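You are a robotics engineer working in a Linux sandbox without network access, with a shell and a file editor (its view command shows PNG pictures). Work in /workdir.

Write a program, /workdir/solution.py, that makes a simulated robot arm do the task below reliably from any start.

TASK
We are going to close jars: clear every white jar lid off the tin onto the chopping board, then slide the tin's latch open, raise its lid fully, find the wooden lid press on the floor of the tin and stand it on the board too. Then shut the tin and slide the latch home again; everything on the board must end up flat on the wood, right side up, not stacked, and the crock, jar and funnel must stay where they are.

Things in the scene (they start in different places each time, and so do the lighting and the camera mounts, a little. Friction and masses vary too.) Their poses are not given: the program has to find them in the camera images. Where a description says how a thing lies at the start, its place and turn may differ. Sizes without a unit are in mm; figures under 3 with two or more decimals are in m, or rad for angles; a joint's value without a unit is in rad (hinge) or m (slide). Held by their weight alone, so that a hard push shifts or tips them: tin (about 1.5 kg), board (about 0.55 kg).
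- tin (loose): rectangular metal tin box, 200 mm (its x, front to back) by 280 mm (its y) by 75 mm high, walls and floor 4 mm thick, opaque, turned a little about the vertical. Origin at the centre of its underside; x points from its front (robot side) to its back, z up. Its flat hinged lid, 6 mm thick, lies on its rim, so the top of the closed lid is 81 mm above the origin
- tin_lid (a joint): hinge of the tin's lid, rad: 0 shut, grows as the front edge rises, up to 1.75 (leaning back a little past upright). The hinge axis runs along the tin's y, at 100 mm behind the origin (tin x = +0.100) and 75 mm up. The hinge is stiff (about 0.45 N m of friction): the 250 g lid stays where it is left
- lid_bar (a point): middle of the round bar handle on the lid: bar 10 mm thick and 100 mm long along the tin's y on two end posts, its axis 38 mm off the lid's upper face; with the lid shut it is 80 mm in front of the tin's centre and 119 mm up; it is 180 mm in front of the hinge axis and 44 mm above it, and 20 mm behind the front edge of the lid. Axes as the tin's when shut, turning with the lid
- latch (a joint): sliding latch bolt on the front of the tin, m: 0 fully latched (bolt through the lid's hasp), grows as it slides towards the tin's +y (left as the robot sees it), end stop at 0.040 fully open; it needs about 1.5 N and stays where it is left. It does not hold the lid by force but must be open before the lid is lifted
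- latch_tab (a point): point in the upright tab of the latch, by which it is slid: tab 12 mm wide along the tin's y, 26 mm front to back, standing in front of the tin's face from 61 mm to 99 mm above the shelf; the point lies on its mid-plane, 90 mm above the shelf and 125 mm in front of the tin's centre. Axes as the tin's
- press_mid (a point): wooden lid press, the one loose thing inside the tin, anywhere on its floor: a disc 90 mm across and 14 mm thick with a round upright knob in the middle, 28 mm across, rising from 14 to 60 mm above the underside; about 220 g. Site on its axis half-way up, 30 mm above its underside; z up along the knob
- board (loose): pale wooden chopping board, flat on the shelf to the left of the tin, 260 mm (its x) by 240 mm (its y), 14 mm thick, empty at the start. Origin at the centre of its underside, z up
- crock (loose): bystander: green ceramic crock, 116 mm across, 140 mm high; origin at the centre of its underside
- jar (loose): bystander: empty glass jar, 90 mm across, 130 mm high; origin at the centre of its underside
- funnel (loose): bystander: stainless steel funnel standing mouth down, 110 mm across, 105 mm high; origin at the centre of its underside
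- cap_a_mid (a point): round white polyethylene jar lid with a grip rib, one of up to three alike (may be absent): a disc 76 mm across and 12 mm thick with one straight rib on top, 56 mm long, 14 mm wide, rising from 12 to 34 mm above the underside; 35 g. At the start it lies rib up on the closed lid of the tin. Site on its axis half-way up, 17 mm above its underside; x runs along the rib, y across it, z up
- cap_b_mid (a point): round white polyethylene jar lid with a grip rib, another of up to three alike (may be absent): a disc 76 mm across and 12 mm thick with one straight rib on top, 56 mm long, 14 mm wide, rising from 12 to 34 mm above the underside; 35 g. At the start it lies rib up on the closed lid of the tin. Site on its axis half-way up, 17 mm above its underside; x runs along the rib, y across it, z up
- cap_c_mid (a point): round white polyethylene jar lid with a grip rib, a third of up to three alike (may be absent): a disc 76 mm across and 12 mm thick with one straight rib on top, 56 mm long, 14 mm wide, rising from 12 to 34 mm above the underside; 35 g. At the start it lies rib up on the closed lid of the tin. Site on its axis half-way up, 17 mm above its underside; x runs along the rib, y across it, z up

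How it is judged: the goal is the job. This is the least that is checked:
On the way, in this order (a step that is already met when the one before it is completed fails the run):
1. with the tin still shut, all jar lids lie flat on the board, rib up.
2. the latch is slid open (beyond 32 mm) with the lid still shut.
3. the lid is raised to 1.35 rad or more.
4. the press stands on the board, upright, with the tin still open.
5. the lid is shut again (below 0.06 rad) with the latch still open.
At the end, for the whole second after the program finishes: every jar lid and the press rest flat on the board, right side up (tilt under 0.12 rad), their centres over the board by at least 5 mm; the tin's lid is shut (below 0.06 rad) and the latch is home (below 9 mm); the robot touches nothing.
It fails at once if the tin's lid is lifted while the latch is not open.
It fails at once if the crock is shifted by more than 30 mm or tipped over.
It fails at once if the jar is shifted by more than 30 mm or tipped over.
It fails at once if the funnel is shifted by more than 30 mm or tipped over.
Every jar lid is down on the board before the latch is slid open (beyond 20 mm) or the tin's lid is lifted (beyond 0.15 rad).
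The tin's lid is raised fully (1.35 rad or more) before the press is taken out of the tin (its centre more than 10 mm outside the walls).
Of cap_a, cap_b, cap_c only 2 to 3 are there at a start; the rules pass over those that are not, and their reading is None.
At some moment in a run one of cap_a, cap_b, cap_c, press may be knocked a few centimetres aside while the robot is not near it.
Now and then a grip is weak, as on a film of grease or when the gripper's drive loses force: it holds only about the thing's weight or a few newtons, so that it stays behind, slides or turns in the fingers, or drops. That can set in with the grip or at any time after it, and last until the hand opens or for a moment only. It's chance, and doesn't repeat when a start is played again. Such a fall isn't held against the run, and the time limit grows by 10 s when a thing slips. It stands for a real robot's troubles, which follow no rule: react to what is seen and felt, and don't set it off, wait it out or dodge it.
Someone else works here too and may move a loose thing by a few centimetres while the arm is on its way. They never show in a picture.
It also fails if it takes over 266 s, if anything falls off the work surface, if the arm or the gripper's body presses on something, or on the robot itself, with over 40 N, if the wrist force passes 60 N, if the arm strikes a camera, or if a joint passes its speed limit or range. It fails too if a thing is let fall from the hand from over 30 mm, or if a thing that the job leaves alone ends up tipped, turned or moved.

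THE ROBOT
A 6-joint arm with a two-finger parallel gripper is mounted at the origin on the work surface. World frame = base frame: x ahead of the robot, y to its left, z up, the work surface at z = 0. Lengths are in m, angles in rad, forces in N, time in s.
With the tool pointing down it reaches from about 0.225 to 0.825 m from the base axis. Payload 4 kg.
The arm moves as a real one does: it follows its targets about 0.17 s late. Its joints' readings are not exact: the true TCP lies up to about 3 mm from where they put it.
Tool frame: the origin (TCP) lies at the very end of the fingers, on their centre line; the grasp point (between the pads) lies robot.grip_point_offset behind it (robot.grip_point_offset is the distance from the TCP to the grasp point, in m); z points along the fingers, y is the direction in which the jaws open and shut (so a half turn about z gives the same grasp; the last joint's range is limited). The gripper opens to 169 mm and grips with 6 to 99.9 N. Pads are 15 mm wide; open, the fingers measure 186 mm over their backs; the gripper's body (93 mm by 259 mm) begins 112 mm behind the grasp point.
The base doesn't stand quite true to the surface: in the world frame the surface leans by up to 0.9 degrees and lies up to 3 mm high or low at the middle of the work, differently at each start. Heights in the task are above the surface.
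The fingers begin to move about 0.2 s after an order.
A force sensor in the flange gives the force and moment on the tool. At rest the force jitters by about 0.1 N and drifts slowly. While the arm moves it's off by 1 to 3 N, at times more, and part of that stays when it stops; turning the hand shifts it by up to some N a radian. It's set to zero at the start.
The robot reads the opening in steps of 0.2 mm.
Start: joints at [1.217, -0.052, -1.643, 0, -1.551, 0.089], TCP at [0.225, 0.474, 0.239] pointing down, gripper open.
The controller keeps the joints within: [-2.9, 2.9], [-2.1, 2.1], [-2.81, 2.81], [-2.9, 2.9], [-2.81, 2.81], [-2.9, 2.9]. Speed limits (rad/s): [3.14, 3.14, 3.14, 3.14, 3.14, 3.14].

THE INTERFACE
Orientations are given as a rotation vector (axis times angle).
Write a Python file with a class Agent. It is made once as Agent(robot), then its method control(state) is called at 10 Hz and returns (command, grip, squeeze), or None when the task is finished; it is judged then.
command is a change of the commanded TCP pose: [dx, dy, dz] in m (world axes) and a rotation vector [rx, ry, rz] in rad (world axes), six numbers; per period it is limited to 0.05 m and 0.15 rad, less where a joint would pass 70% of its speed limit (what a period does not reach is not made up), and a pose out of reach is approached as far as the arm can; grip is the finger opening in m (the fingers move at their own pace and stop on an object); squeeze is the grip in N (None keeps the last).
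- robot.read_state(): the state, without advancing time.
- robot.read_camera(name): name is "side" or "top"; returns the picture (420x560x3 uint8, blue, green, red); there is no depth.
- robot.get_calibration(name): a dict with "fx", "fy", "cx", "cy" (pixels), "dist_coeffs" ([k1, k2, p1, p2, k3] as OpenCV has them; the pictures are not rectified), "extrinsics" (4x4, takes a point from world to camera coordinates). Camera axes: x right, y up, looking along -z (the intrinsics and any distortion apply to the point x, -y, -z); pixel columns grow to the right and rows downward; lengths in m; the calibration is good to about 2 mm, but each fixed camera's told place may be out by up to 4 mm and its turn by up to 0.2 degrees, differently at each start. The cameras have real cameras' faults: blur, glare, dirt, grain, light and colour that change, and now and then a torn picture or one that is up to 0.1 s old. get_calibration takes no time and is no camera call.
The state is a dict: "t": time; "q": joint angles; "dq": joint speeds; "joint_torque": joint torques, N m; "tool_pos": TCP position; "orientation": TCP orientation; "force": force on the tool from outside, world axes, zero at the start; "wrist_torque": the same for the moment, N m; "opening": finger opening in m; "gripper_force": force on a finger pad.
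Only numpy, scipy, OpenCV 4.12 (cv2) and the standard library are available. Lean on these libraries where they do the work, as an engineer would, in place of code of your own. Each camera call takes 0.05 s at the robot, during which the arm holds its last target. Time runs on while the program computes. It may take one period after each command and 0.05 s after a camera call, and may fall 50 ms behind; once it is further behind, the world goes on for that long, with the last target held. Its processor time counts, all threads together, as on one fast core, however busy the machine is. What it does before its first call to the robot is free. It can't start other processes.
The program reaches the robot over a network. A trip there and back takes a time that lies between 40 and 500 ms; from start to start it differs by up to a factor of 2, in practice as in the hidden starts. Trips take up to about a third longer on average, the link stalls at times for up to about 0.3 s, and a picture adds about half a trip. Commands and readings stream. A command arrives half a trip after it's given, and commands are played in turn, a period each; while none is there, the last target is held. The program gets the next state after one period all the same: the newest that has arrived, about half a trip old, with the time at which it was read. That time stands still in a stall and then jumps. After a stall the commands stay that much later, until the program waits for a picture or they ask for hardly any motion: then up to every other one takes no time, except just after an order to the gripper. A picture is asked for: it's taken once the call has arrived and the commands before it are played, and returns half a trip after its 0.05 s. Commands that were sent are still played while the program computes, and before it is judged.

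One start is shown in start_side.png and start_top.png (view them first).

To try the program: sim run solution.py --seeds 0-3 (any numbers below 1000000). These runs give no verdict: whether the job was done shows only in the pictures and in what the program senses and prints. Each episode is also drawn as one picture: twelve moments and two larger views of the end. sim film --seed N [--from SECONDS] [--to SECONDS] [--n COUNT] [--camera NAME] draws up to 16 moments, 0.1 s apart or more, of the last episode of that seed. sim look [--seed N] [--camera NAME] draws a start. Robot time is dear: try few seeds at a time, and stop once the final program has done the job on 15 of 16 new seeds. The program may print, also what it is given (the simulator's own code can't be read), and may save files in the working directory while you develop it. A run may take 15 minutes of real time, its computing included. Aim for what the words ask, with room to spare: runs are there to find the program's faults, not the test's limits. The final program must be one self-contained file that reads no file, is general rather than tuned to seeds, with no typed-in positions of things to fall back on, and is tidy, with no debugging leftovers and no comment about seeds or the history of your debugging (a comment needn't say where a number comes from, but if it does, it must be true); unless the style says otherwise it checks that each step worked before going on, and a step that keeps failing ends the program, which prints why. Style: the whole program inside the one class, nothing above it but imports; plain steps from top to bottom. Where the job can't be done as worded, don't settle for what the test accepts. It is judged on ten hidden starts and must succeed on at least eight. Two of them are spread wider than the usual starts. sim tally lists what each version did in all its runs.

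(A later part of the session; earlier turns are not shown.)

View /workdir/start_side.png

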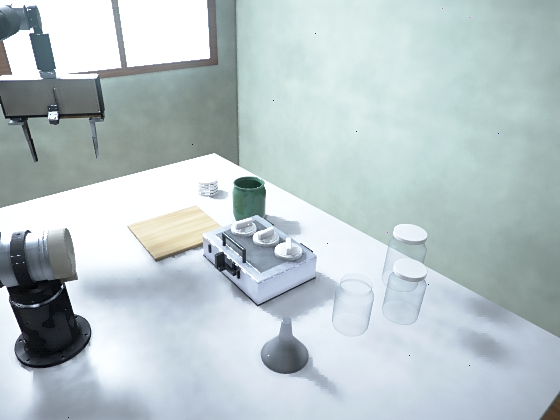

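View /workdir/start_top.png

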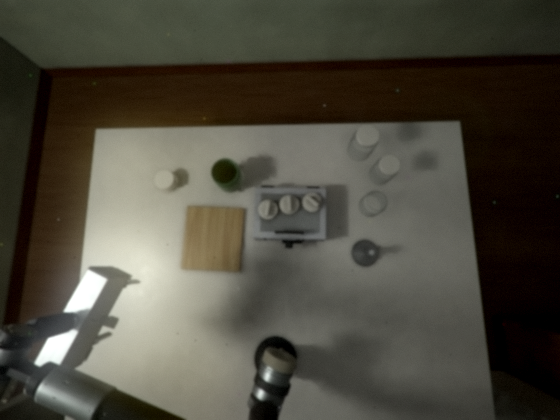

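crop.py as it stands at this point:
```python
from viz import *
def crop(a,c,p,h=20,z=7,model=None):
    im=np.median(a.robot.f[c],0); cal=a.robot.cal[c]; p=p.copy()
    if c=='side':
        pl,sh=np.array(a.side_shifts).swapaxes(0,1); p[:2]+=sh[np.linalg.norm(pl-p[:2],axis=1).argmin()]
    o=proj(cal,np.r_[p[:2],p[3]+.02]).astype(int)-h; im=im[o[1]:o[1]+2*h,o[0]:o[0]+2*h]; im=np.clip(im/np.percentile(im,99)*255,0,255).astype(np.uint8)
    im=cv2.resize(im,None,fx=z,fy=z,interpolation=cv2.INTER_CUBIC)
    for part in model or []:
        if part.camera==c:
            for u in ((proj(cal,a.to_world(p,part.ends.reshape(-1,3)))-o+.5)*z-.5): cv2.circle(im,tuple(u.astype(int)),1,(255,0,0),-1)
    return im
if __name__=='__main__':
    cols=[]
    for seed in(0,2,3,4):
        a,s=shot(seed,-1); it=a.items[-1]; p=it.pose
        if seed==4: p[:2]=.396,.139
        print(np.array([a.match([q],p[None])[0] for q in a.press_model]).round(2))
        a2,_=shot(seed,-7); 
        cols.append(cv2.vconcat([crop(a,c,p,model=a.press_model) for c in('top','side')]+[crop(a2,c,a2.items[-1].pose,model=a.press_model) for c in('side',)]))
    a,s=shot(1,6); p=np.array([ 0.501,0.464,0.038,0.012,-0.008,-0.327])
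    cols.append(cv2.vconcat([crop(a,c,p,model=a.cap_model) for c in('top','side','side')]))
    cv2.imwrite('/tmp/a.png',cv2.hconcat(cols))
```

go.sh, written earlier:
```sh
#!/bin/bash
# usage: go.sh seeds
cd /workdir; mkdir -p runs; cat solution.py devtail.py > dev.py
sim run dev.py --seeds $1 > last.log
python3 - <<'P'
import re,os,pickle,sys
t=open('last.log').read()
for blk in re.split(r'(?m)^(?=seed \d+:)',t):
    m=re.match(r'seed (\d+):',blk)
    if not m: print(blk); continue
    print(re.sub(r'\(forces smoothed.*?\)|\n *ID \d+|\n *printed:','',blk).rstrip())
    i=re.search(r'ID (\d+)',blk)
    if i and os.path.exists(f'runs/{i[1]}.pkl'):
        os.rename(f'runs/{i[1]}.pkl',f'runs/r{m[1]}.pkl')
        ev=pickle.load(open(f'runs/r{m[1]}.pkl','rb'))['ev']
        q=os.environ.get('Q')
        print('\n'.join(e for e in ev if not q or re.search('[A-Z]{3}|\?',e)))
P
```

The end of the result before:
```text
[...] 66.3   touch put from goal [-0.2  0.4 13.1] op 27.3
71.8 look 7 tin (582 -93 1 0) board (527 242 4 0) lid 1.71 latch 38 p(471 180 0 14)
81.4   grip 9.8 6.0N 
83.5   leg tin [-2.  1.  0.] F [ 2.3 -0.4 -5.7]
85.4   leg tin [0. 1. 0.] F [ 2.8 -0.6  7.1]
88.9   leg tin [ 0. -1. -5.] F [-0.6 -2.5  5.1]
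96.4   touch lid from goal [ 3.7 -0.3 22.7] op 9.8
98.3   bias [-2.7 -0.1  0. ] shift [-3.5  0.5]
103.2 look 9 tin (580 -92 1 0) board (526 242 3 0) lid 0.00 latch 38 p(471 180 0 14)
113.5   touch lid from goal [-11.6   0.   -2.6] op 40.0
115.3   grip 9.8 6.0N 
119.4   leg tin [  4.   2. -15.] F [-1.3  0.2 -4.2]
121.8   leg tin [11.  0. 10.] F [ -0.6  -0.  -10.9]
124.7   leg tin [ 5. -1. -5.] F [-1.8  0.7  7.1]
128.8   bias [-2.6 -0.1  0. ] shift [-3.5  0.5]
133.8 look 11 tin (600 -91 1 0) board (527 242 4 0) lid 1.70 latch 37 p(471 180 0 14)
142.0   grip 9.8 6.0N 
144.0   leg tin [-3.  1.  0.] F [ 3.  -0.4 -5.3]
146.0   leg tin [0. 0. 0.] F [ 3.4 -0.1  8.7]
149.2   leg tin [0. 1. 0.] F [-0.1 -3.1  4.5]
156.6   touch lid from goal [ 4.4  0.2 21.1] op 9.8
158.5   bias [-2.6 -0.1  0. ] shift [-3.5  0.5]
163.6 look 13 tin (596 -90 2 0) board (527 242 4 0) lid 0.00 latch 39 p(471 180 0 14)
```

```bash
cd /workdir && cat oddtail.py; python3 - <<'EOF'
import pickle,glob,numpy as np,sys
for s in range(32,53):
    try: d=pickle.load(open(f'runs/r{s}.pkl','rb'))
    except Exception: continue
    a=d['shots'][0]['after']; print(s,(a['tin'][:3]*1e3).round(),((a['board']-a['tin'])[:3]*1e3).round(), 'dq',np.abs([l['dq'] for l in d['log']]).max().round(2))
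EOF
```

```text

_Dev = Agent
class Agent(_Dev):
    """recovery test: the first put-downs go to odd places, and the program is not told"""
    def job(s):
        yield from s.survey()
        s.rng=np.random.default_rng(int(s.tin[0]*1e4)); s.odd=4; s.TRIES=8
        yield from s.bring_to_board(s.items[:1])
    def free_slot(s,item):
        p=super().free_slot(item); s.told=None
        if s.odd:
            k=s.odd; d=[0,.014,.06,.025,.05][k]; side=s.rng.integers(2); t=s.rng.uniform(-.08,.08)
            loc=np.array([t,.12+d,0]) if side else np.array([-.13-d,t,0])
            s.told=s.to_world(s.board,np.clip(loc,-.056,.056))[:2]
            p[:2]=s.to_world(s.board,loc)[:2]; p[3]=.014 if d<.04 else .004; s.say('ODD at',(p[:2]*1e3).round(),d)
            s.turn=s.rng.uniform(-1.2,1.2)
        return p
    def hand(s,yaw,lean=0.,towards=0.):
        if s.tag=='put' and s.odd: yaw+=s.rng.uniform(-1.2,1.2)
        return _Base.hand(yaw,lean,towards)
    def put_down(s,item):
        yield from super().put_down(item)
        if s.told is not None: item.pose[:2]=s.told; s.odd-=1
32 [ 572. -115.  -50.] [-47. 364.  75.] dq 1.61
33 [ 537. -134.  -60.] [-68. 332.  70.] dq 1.72
34 [577. -95.  30.] [-50. 336.  35.] dq 1.63
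35 [ 568. -160.  100.] [-89. 323. -35.] dq 1.75
36 [ 544. -116.  -30.] [-48. 350.  90.] dq 1.62
38 [ 509. -180.   25.] [-52. 330. -35.] dq 1.75
39 [ 576. -176.  -50.] [-67. 360.  15.] dq 1.71
40 [ 542. -145. -105.] [-76. 351.  75.] dq 1.69
41 [560.  32.  80.] [-78. 319. -60.] dq 1.42
42 [ 592. -158.   55.] [-112.  370.    5.] dq 1.69
43 [ 594. -172.   80.] [ -77.  352. -115.] dq 1.74
44 [558. -28. 110.] [ -72.  372. -130.] dq 1.47
45 [ 578. -153.   75.] [-77. 353. -60.] dq 1.71
46 [570.  20.  15.] [-71. 340.  30.] dq 1.47
47 [544.  64. -95.] [-61. 319. 160.] dq 1.39
48 [ 583. -140.   40.] [-60. 354. -35.] dq 1.66
49 [562.  36.  10.] [-59. 317.  70.] dq 1.58
50 [554. -26. 100.] [-103.  334.  -90.] dq 1.52
51 [ 568. -104.  -65.] [-80. 334. 105.] dq 1.64
52 [ 558.  -32. -120.] [-78. 360.  50.] dq 1.46
```

```bash
cd /workdir && cat > gaptail.py <<'EOF'

_Dev = Agent
class Agent(_Dev):
    """recovery test: the first put-downs go between tin and board, and the program is not told"""
    def job(s):
        yield from s.survey()
        s.rng=np.random.default_rng(int(s.tin[0]*1e4)); s.odd=2; s.TRIES=8
        yield from s.bring_to_board([max(s.items,key=lambda i:i.pose[1])])
    def free_slot(s,item):
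        p=super().free_slot(item); s.told=None; s.landings=[]
        if s.odd:
            p[:2]=s.to_world(s.tin,np.array([[0,-.05,.03][s.odd],.19,0]))[:2]; s.told=p[:2]+[0,.05]
            p[3]=.014 if s.to_local(s.board,p)[1]>-.158 else .004; s.say('ODD at',(p[:2]*1e3).round(),s.to_local(s.board,p).round(3))
        return p
    def hand(s,yaw,lean=0.,towards=0.):
        if s.tag=='put' and s.odd: yaw+=s.rng.uniform(-.8,.8)
        return _Base.hand(yaw,lean,towards)
    def put_down(s,item):
        yield from super().put_down(item)
        if s.told is not None: item.pose[:2]=s.told; s.odd-=1
EOF
X=gaptail.py ./go.sh 42,50,52
```

```text

seed 42: ran (45.49 s, 7.37 s of it while the program computed)
  peaks : {'wrist_N': 7.91, 'joint_speed': 0.49}; upsets: ['cap_b knocked at 27.5 s']
    Stopped: a cap could not be found.
2.0 survey 0 tin (592 -158 3 0) board (480 212 3 0) lid 0.00 latch 4 c(604 -83 90 81) c(592 -205 63 81)
10.5   grip 13.8 20.0N 
10.5 ODD at [612.  33.] [ 0.121 -0.186]
19.2   touch put from goal [ 1.7 -0.3 10.4] op 13.8
25.2 look 3 tin (592 -158 3 0) board (480 212 3 0) lid 0.01 latch 3 c(612 83 90 81)? c(592 -205 63 81)
27.3 look 4 tin (592 -158 3 0) board (480 212 3 0) lid 0.01 latch 2 c(612 83 90 81)? c(592 -205 63 81)
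29.4 look 5 tin (592 -158 3 0) board (480 212 3 0) lid 0.00 latch 3 c(612 83 90 81)? c(592 -205 63 81)
31.5 look 6 tin (592 -158 3 0) board (480 212 3 0) lid 0.01 latch 2 c(612 83 90 81)? c(592 -205 63 81)
33.6 look 7 tin (592 -158 3 0) board (480 212 3 0) lid 0.01 latch 2 c(612 83 90 81)? c(592 -205 63 81)
35.8 look 8 tin (592 -158 3 0) board (480 213 3 0) lid 0.01 latch 3 c(612 83 90 81)? c(592 -205 63 81)
37.8 look 9 tin (592 -158 3 0) board (480 212 3 0) lid 0.01 latch 3 c(612 83 90 81)? c(592 -205 64 81)
39.9 look 10 tin (592 -158 3 0) board (480 212 2 0) lid 0.01 latch 3 c(612 83 90 81)? c(592 -205 63 81)
42.1 look 11 tin (592 -158 3 0) board (480 212 2 0) lid 0.01 latch 2 c(612 83 90 81)? c(592 -205 64 81)
44.1 look 12 tin (592 -158 3 0) board (480 212 3 0) lid 0.01 latch 2 c(612 83 90 81)? c(592 -205 64 81)
seed 50: ran (162.65 s, 7.15 s of it while the program computed)
  peaks : {'wrist_N': 18.67, 'joint_speed': 0.35}
    Stopped: a cap could not be put on the board.
2.0 survey 0 tin (554 -26 6 0) board (450 308 1 0) lid 0.00 latch -1 c(568 2 -59 81) c(588 -106 27 81)
10.9   grip 13.8 19.8N 
10.9 ODD at [564. 167.] [ 0.112 -0.143]
18.7   touch put from goal [ 2.1 -1.1 13.8] op 13.8
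25.0 look 3 tin (554 -25 6 0) board (450 308 1 0) lid 0.00 latch -0 c(564 161 9 8) c(586 -102 19 81)
32.8   touch pick from goal [-0.4  0.1 24.1] op 42.0
32.8 PICK FAILED
38.3 look 4 tin (554 -25 6 0) board (450 308 1 0) lid 0.00 latch -0 c(564 161 9 8) c(588 -106 26 81)
46.3   touch pick from goal [-0.7  0.2 18.7] op 42.0
46.3 PICK FAILED
51.7 look 5 tin (554 -26 6 0) board (450 308 1 0) lid 0.00 latch -0 c(564 161 9 8) c(588 -106 26 81)
60.0   touch pick from goal [-1.2  0.1 14.4] op 42.0
60.0 PICK FAILED
65.4 look 6 tin (553 -26 7 0) board (450 308 1 0) lid 0.00 latch -0 c(564 161 5 8) c(588 -106 26 81)
73.9   touch pick from goal [-1.   0.2  9.1] op 42.0
73.9 PICK FAILED
79.6 look 7 tin (553 -26 7 0) board (450 308 1 0) lid 0.00 latch -0 c(564 161 3 8) c(588 -106 27 81)
88.1   touch pick from goal [-0.3  0.4 10.2] op 42.0
88.1 PICK FAILED
93.7 look 8 tin (553 -27 6 0) board (450 308 1 0) lid 0.00 latch 1 c(560 157 14 7) c(589 -107 27 81)
99.9   touch pick from goal [-1.  -0.1 53.5] op 42.0
99.9 PICK FAILED
105.1 look 9 tin (553 -27 6 0) board (450 309 1 0) lid 0.00 latch -0 c(560 161 9 8) c(588 -106 27 81)
114.8   grip 15.3 18.8N 
114.8 ODD at [482. 157.] [ 0.03  -0.153]
123.3   touch put from goal [0.3 0.4 3.7] op 14.4
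129.4 look 11 tin (553 -28 6 0) board (450 308 1 0) lid 0.00 latch -1 c(450 143 27 0) c(588 -109 23 81)
139.3   grip 0.4 0.0N BAD
139.3   LOST pick
140.2 PICK FAILED
145.3 look 12 tin (553 -28 6 0) board (450 308 1 0) lid 0.00 latch -0 c(450 143 27 0) c(588 -109 19 81)
155.1   grip 0.4 0.0N BAD
155.1   LOST pick
156.0 PICK FAILED
161.2 look 13 tin (553 -28 6 0) board (450 308 1 0) lid 0.00 latch 1 c(454 143 38 0) c(589 -109 16 81)
seed 52: ran (70.13 s, 7.19 s of it while the program computed)
  peaks : {'wrist_N': 8.81, 'joint_speed': 0.33}; upsets: ['cap_a knocked at 16.7 s']
    Stopped: a cap could not be found.
seed 42 drawn, picture: /workdir/pics/film_81_42.png
seed 50 drawn, picture: /workdir/pics/film_81_50.png
seed 52 drawn, picture: /workdir/pics/film_81_52.png
3 run
2.1 survey 0 tin (558 -32 -7 0) board (480 328 -4 0) lid 0.00 latch -0 c(546 -112 -18 81) c(588 -34 42 81) c(598 53 -82 81)
11.0   grip 13.8 19.8N 
11.0 ODD at [611. 153.] [ 0.142 -0.165]
19.7   touch put from goal [ 2.4 -0.1  9.7] op 13.8
26.0 look 3 tin (558 -32 -7 0) board (481 327 -4 0) lid 0.00 latch -0 c(602 -112 -21 81) c(588 -33 41 81) c(611 151 -4 0)
36.4   grip 13.8 20.0N 
36.4 ODD at [532. 162.] [ 0.062 -0.161]
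44.7   touch put from goal [-0.2  0.2  8.3] op 13.8
50.5 look 5 tin (559 -33 -7 0) board (481 327 -4 0) lid 0.00 latch -0 c(602 -112 -21 81) c(589 -33 41 81) c(532 212 -4 0)?
52.9 look 6 tin (559 -33 -7 0) board (481 327 -4 0) lid 0.00 latch -0 c(602 -112 -21 81) c(589 -33 41 81) c(532 212 -4 0)?
55.2 look 7 tin (559 -33 -7 0) board (481 328 -4 0) lid 0.00 latch -0 c(602 -112 -21 81) c(589 -33 41 81) c(532 212 -4 0)?
57.5 look 8 tin (559 -33 -7 0) board (481 327 -4 0) lid 0.00 latch -0 c(602 -112 -20 81) c(589 -33 41 81) c(532 212 -4 0)?
59.6 look 9 tin (559 -33 -7 0) board (481 327 -4 0) lid 0.00 latch -0 c(602 -112 -21 81) c(589 -33 41 81) c(532 212 -4 0)?
61.8 look 10 tin (559 -33 -7 0) board (481 326 -4 0) lid 0.00 latch -0 c(602 -112 -21 81) c(589 -33 41 81) c(532 212 -4 0)?
64.1 look 11 tin (559 -32 -7 0) board (481 327 -4 0) lid 0.00 latch -1 c(602 -112 -21 81) c(589 -33 41 81) c(532 212 -4 0)?
66.5 look 12 tin (559 -32 -7 0) board (481 327 -4 0) lid 0.00 latch -1 c(602 -112 -21 81) c(589 -33 41 81) c(532 212 -4 0)?
68.8 look 13 tin (559 -33 -7 0) board (481 328 -4 0) lid 0.00 latch -0 c(602 -112 -21 81) c(589 -33 41 81) c(532 212 -4 0)?
```

```bash
cd /workdir && python3 viz.py 42:3 50:3 50:11 52:5 && cat t5.py
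```

View /tmp/a.png

```text
from viz import *
import re,sys
for seed in sys.argv[1:]:
    d=pickle.load(open(f'runs/r{seed}.pkl','rb')); a0,_=shot(seed,0,d=d); a0.find_tin_and_board()
    odd=[(float(e.split()[0]),np.array(re.findall(r'[-\d.]+',e.split('[')[1])[:2],float)/1e3) for e in d['ev'] if 'ODD' in e]
    if seed=='1': odd=[(0,np.array([.5,.466]))]
    done=set()
    for k,s in enumerate(d['shots']):
        if s['kind']!='look' or seed=='1' and k<6: continue
        a,s=shot(seed,k,d=d); a.background=a0.views; a.side_shifts=a0.side_shifts
        it=a.items[1 if seed=='1' else 0]; tr=[p for t,p in odd if t<s['t']][-1]
        if tuple(tr) in done : continue
        done.add(tuple(tr)); old=it.pose.copy()
        it.pose[:2]=tr+[.05,-.08]
        p,sc=a.find_stray(it); print(seed,k,((p[:2]-tr)*1e3).round(),round(np.degrees(p[2])),round(sc,2),'old',((old[:2]-tr)*1e3).round(),round(np.degrees(old[2])))
a0,_=shot(4,0);a0.find_tin_and_board();a,_=shot(4,16);a.side_shifts=a0.side_shifts
for p in([.39,.122],[.396,.137]):
    q,sc=a.search(a.press_model,np.r_[p,0,.014,0,0],.002,0); print(q,sc,np.array([a.match([m],q[None])[0] for m in a.press_model]).round(2))
```

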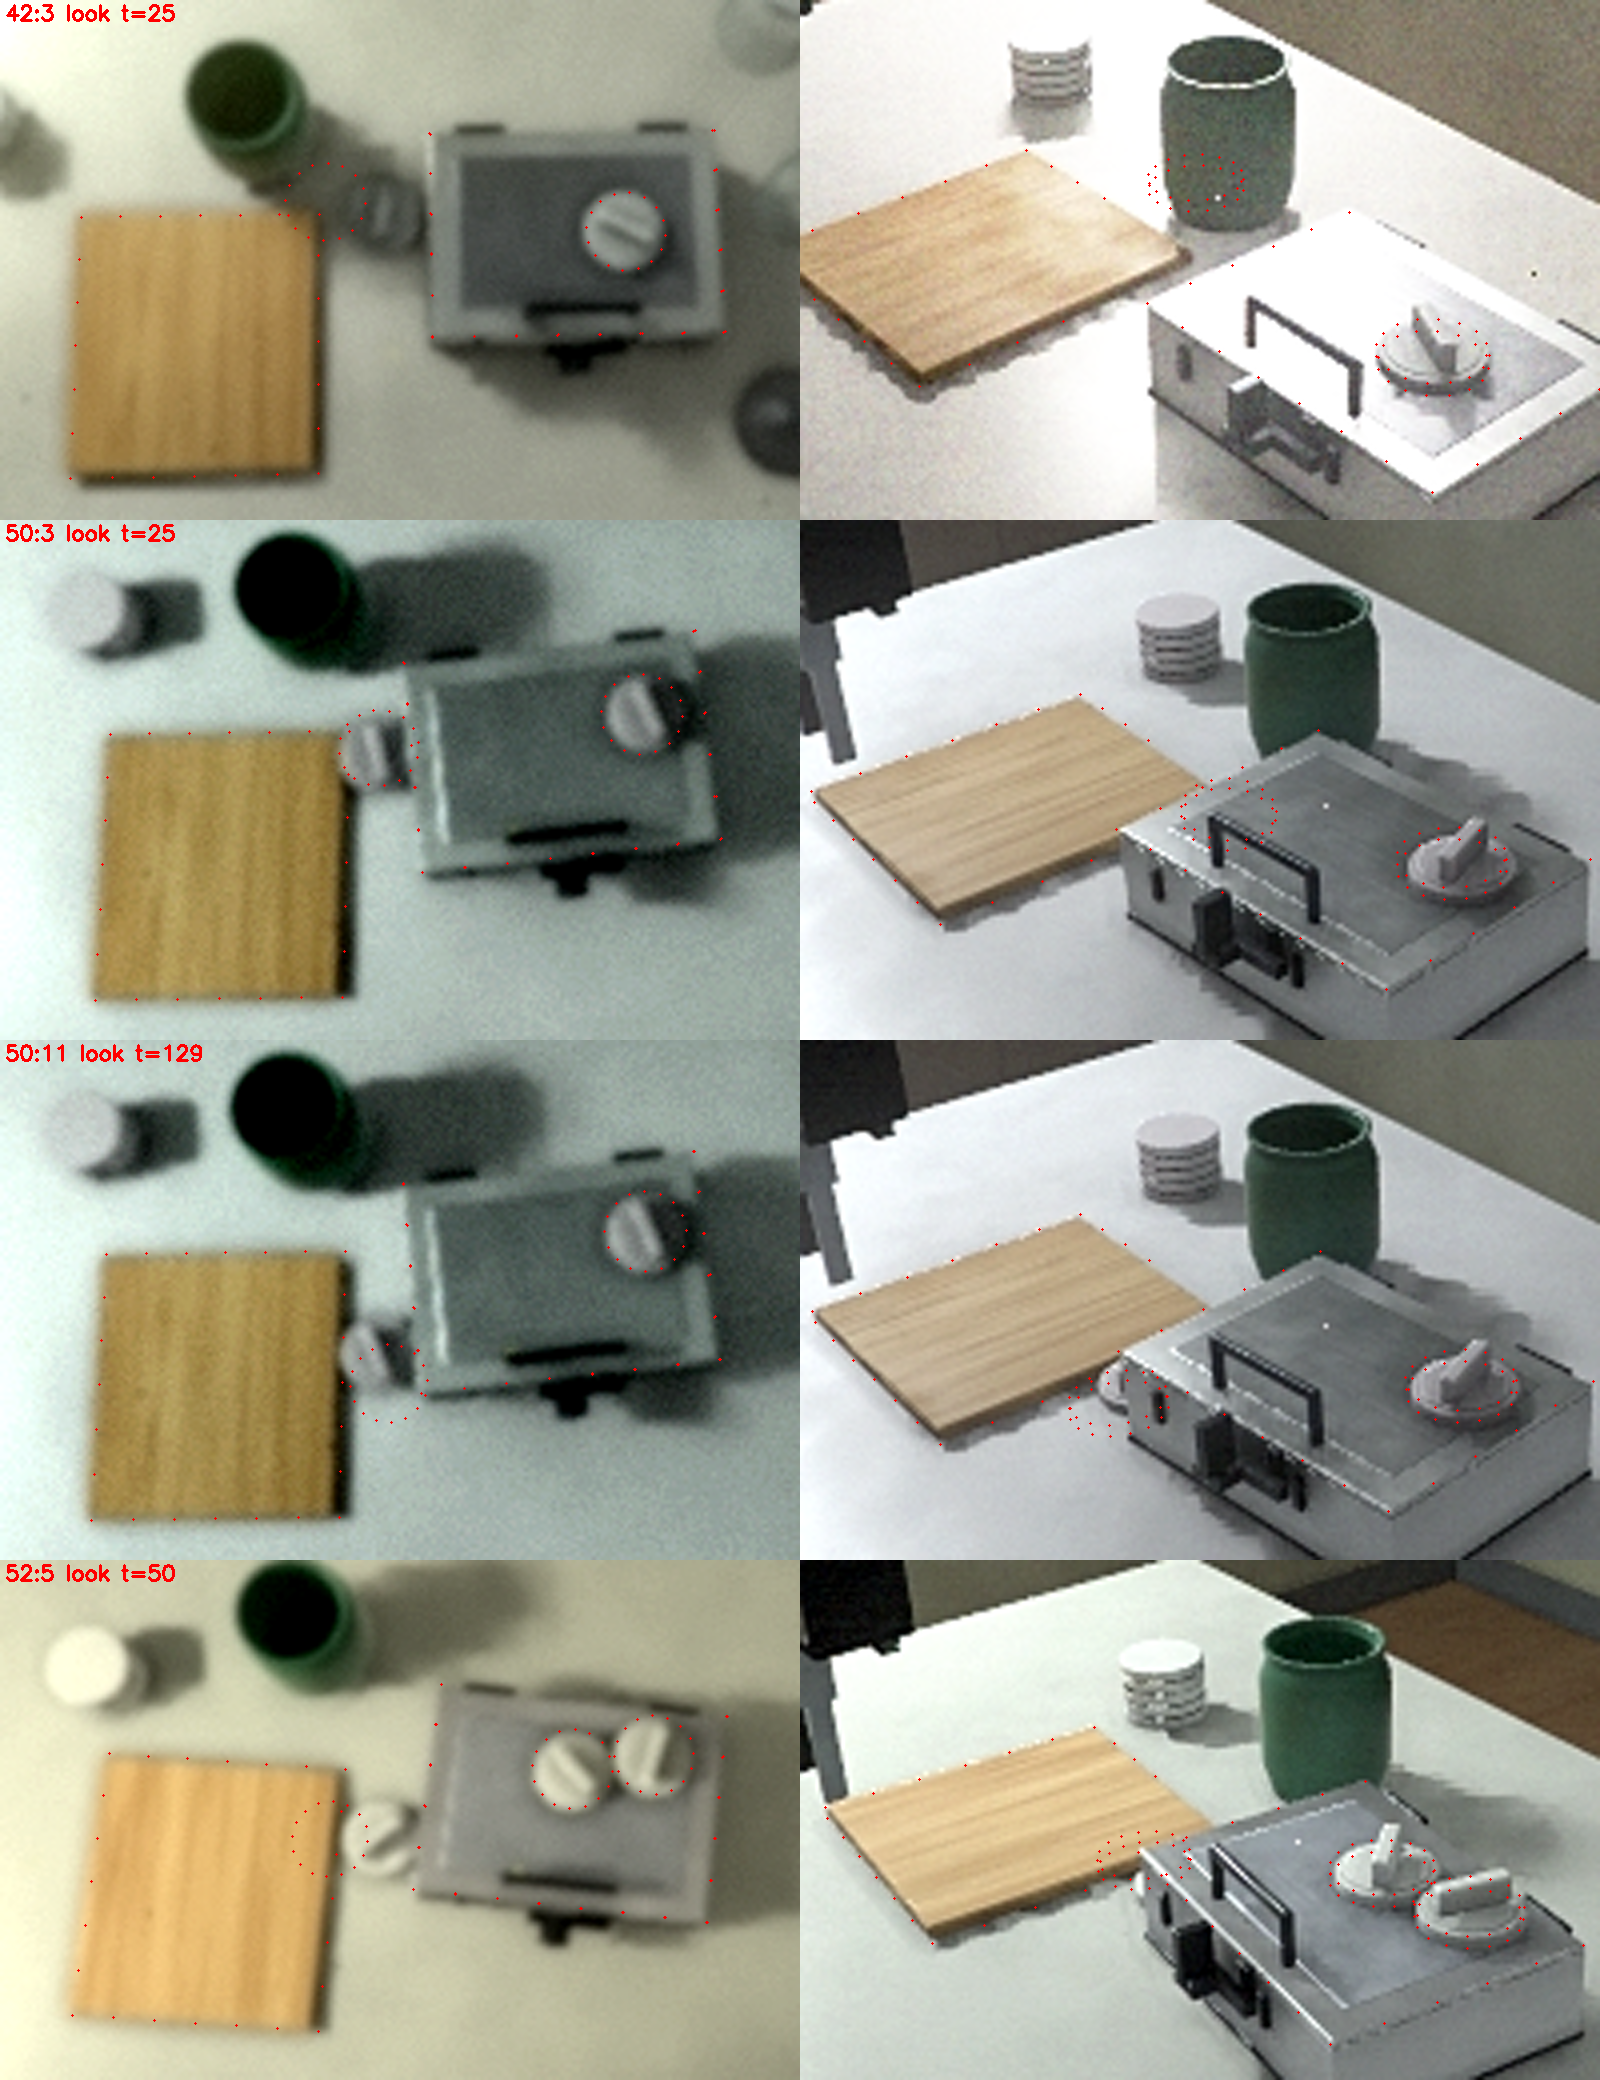

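```bash
cd /workdir && cat > t10.py <<'EOF'
from crop import *
import re,sys
cases=[]
for seed in '1 5 8 11 26 42 50 52'.split():
    try: d=pickle.load(open(f'runs/r{seed}.pkl','rb'))
    except Exception as e: print(seed,e); continue
    a0,_=shot(seed,0,d=d); a0.find_tin_and_board()
    odd=[(float(e.split()[0]),np.array(re.findall(r'[-\d.]+',e.split('[')[1])[:2],float)/1e3) for e in d['ev'] if 'ODD' in e]
    if seed=='1': odd=[(0,np.array([.5,.466]))]
    done=set()
    for k,s in enumerate(d['shots']):
        if s['kind']!='look' or seed=='1' and k<6: continue
        c=[p for t,p in odd if t<s['t']]
        if not c or tuple(c[-1]) in done: continue
        tr=c[-1]; done.add(tuple(tr))
        a,s=shot(seed,k,d=d); a.background=a0.views; a.side_shifts=a0.side_shifts
        it=min(a.items,key=lambda i:np.linalg.norm(i.pose[:2]-tr)); it.pose[:2]=tr+[.03,-.04]
        cases.append((seed,k,a,it,tr))
if __name__=='__main__':
  tiles=[]
  for seed,k,a,it,tr in cases:
    news={c:dict(v,**{p:v[p]-a.background[c][p] for p in('bright','warm')}) for c,v in a.views.items()}
    pl=a.places_beside(it); o=[]
    p,sc=a.find_stray(it); o.append('old %s %.0f %.2f'%(((p[:2]-tr)*1e3).round(),np.degrees(p[2]),sc))
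    m=a.best_items(it,pl,a.stray_cap_model,{'top':news['top']}); p,sc=m[0]; o.append('topnews %s %.0f %.2f 2nd %.2f'%(((p[:2]-tr)*1e3).round(),np.degrees(p[2]),sc,m[1][1]))
    near=pl[np.linalg.norm(pl[:,:2]-p[:2],axis=1)<.03]; poses=np.vstack([near+[0,0,t,0,0,0] for t in np.arange(-1.6,1.6,.1)])
    for nm,model,v in(('cap',a.cap_model,a.views),('capnews',a.cap_model,news),('stray',a.stray_cap_model,a.views)):
        sc=a.match(model,poses,{'top':v['top']}); q=poses[sc.argmax()]; o.append('%s %s %.0f %.2f'%(nm,((q[:2]-tr)*1e3).round(),np.degrees(q[2]),sc.max()))
    print(seed,k,' | '.join(o))
    tiles.append(cv2.vconcat([crop(a,c,np.r_[tr,0,.004,0,0],h=22,z=4,model=a.cap_model[:2]) for c in('top','side')]))
  tiles+=[tiles[0]*0]*(-len(tiles)%9)
  cv2.imwrite('/tmp/a.png',cv2.vconcat([cv2.hconcat(tiles[i:i+9]) for i in range(0,len(tiles),9)]))
EOF
python3 t10.py
```

```text
26 [Errno 2] No such file or directory: 'runs/r26.pkl'
1 6 old [ 2. -4.] 27 0.28 | topnews [-12.   0.] 2 0.43 2nd 0.33 | cap [ 2. -4.] 0 0.30 | capnews [ 2. -4.] 11 0.32 | stray [2. 8.] -11 0.42
5 3 old [2. 4.] 15 0.34 | topnews [-155.  144.] 6 0.58 2nd 0.58 | cap [-162.  120.] -57 0.47 | capnews [-162.  124.] 34 0.55 | stray [-158.  116.] -63 0.50
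5 6 old [2. 0.] -31 0.48 | topnews [ -9. -16.] -1 0.56 2nd 0.33 | cap [ 2. -4.] -17 0.29 | capnews [ 2. -4.] -6 0.20 | stray [-10. -16.] -6 0.47
5 9 old [2. 0.] 26 0.28 | topnews [-80. 112.] 31 0.58 2nd 0.46 | cap [-102.  132.] 63 0.19 | capnews [-78. 108.] 34 0.57 | stray [-90. 104.] 17 0.51
5 12 old [-6.  0.] 13 0.33 | topnews [-123.  156.] 29 0.57 2nd 0.49 | cap [-122.  156.] 23 0.18 | capnews [-122.  156.] 29 0.54 | stray [-134.  152.] 23 0.53
8 3 old [ 2. -4.] -24 0.47 | topnews [  1. -20.] -30 0.63 2nd 0.32 | cap [ 2. -4.] -29 0.41 | capnews [2. 0.] -40 0.31 | stray [  2. -24.] -34 0.49
8 6 old [ 2. -4.] -36 0.46 | topnews [ -4. -23.] -43 0.64 2nd 0.24 | cap [ 2. -4.] -40 0.54 | capnews [ 2. -8.] -52 0.30 | stray [ 2. -4.] -40 0.57
8 11 old [2. 4.] 54 0.38 | topnews [  5. -13.] 54 0.55 2nd 0.32 | cap [6. 4.] 57 0.29 | capnews [2. 4.] 52 0.26 | stray [  2. -16.] 57 0.44
8 15 old [2. 8.] -55 0.32 | topnews [-2.  6.] -71 0.51 2nd 0.33 | cap [6. 8.] -57 0.41 | capnews [6. 4.] -63 0.48 | stray [-6.  8.] -57 0.44
11 3 old [-2.  0.] 40 0.27 | topnews [-113.  148.] 26 0.43 2nd 0.38 | cap [-98. 132.] -69 0.21 | capnews [-102.  128.] 23 0.25 | stray [-122.  124.] -86 0.42
11 7 old [-2. -4.] 50 0.26 | topnews [ -7. -20.] 35 0.35 2nd 0.19 | cap [-2.  0.] 40 0.26 | capnews [-2. -4.] 46 0.26 | stray [-2.  0.] 40 0.28
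11 10 old [-2.  0.] -42 0.40 | topnews [-11. -22.] -40 0.51 2nd 0.17 | cap [ 14. -36.] -69 0.07 | capnews [-22.   4.] -34 0.02 | stray [-10. -24.] -57 0.40
42 3 old [22. 32.] -9 0.18 | topnews [19. 16.] 9 0.29 2nd 0.24 | cap [2. 4.] -6 0.10 | capnews [2. 0.] 6 0.18 | stray [2. 4.] -11 0.38
50 3 old [ 2. -4.] 4 0.23 | topnews [-12.  -3.] 3 0.65 2nd 0.14 | cap [ 2. -4.] 6 0.07 | capnews [-26.  20.] 11 0.21 | stray [-6. -4.] 11 0.48
50 11 old [-30. -16.] 42 0.32 | topnews [-4.  0.] 0 0.60 2nd 0.16 | cap [-18.  24.] 17 0.05 | capnews [-14.  28.] 0 0.20 | stray [-2. -4.] 23 0.53
52 3 old [  82. -172.] -24 0.24 | topnews [ 8. -6.] -6 0.47 2nd 0.16 | cap [-2.  0.] -6 0.16 | capnews [ 6. 24.] -11 0.06 | stray [-2. -4.] -6 0.37
52 5 old [ 194. -156.] -31 0.21 | topnews [17. -6.] -37 0.40 2nd 0.22 | cap [-2.  4.] -40 0.36 | capnews [-2.  8.] -34 0.15 | stray [-2.  4.] -40 0.41
```

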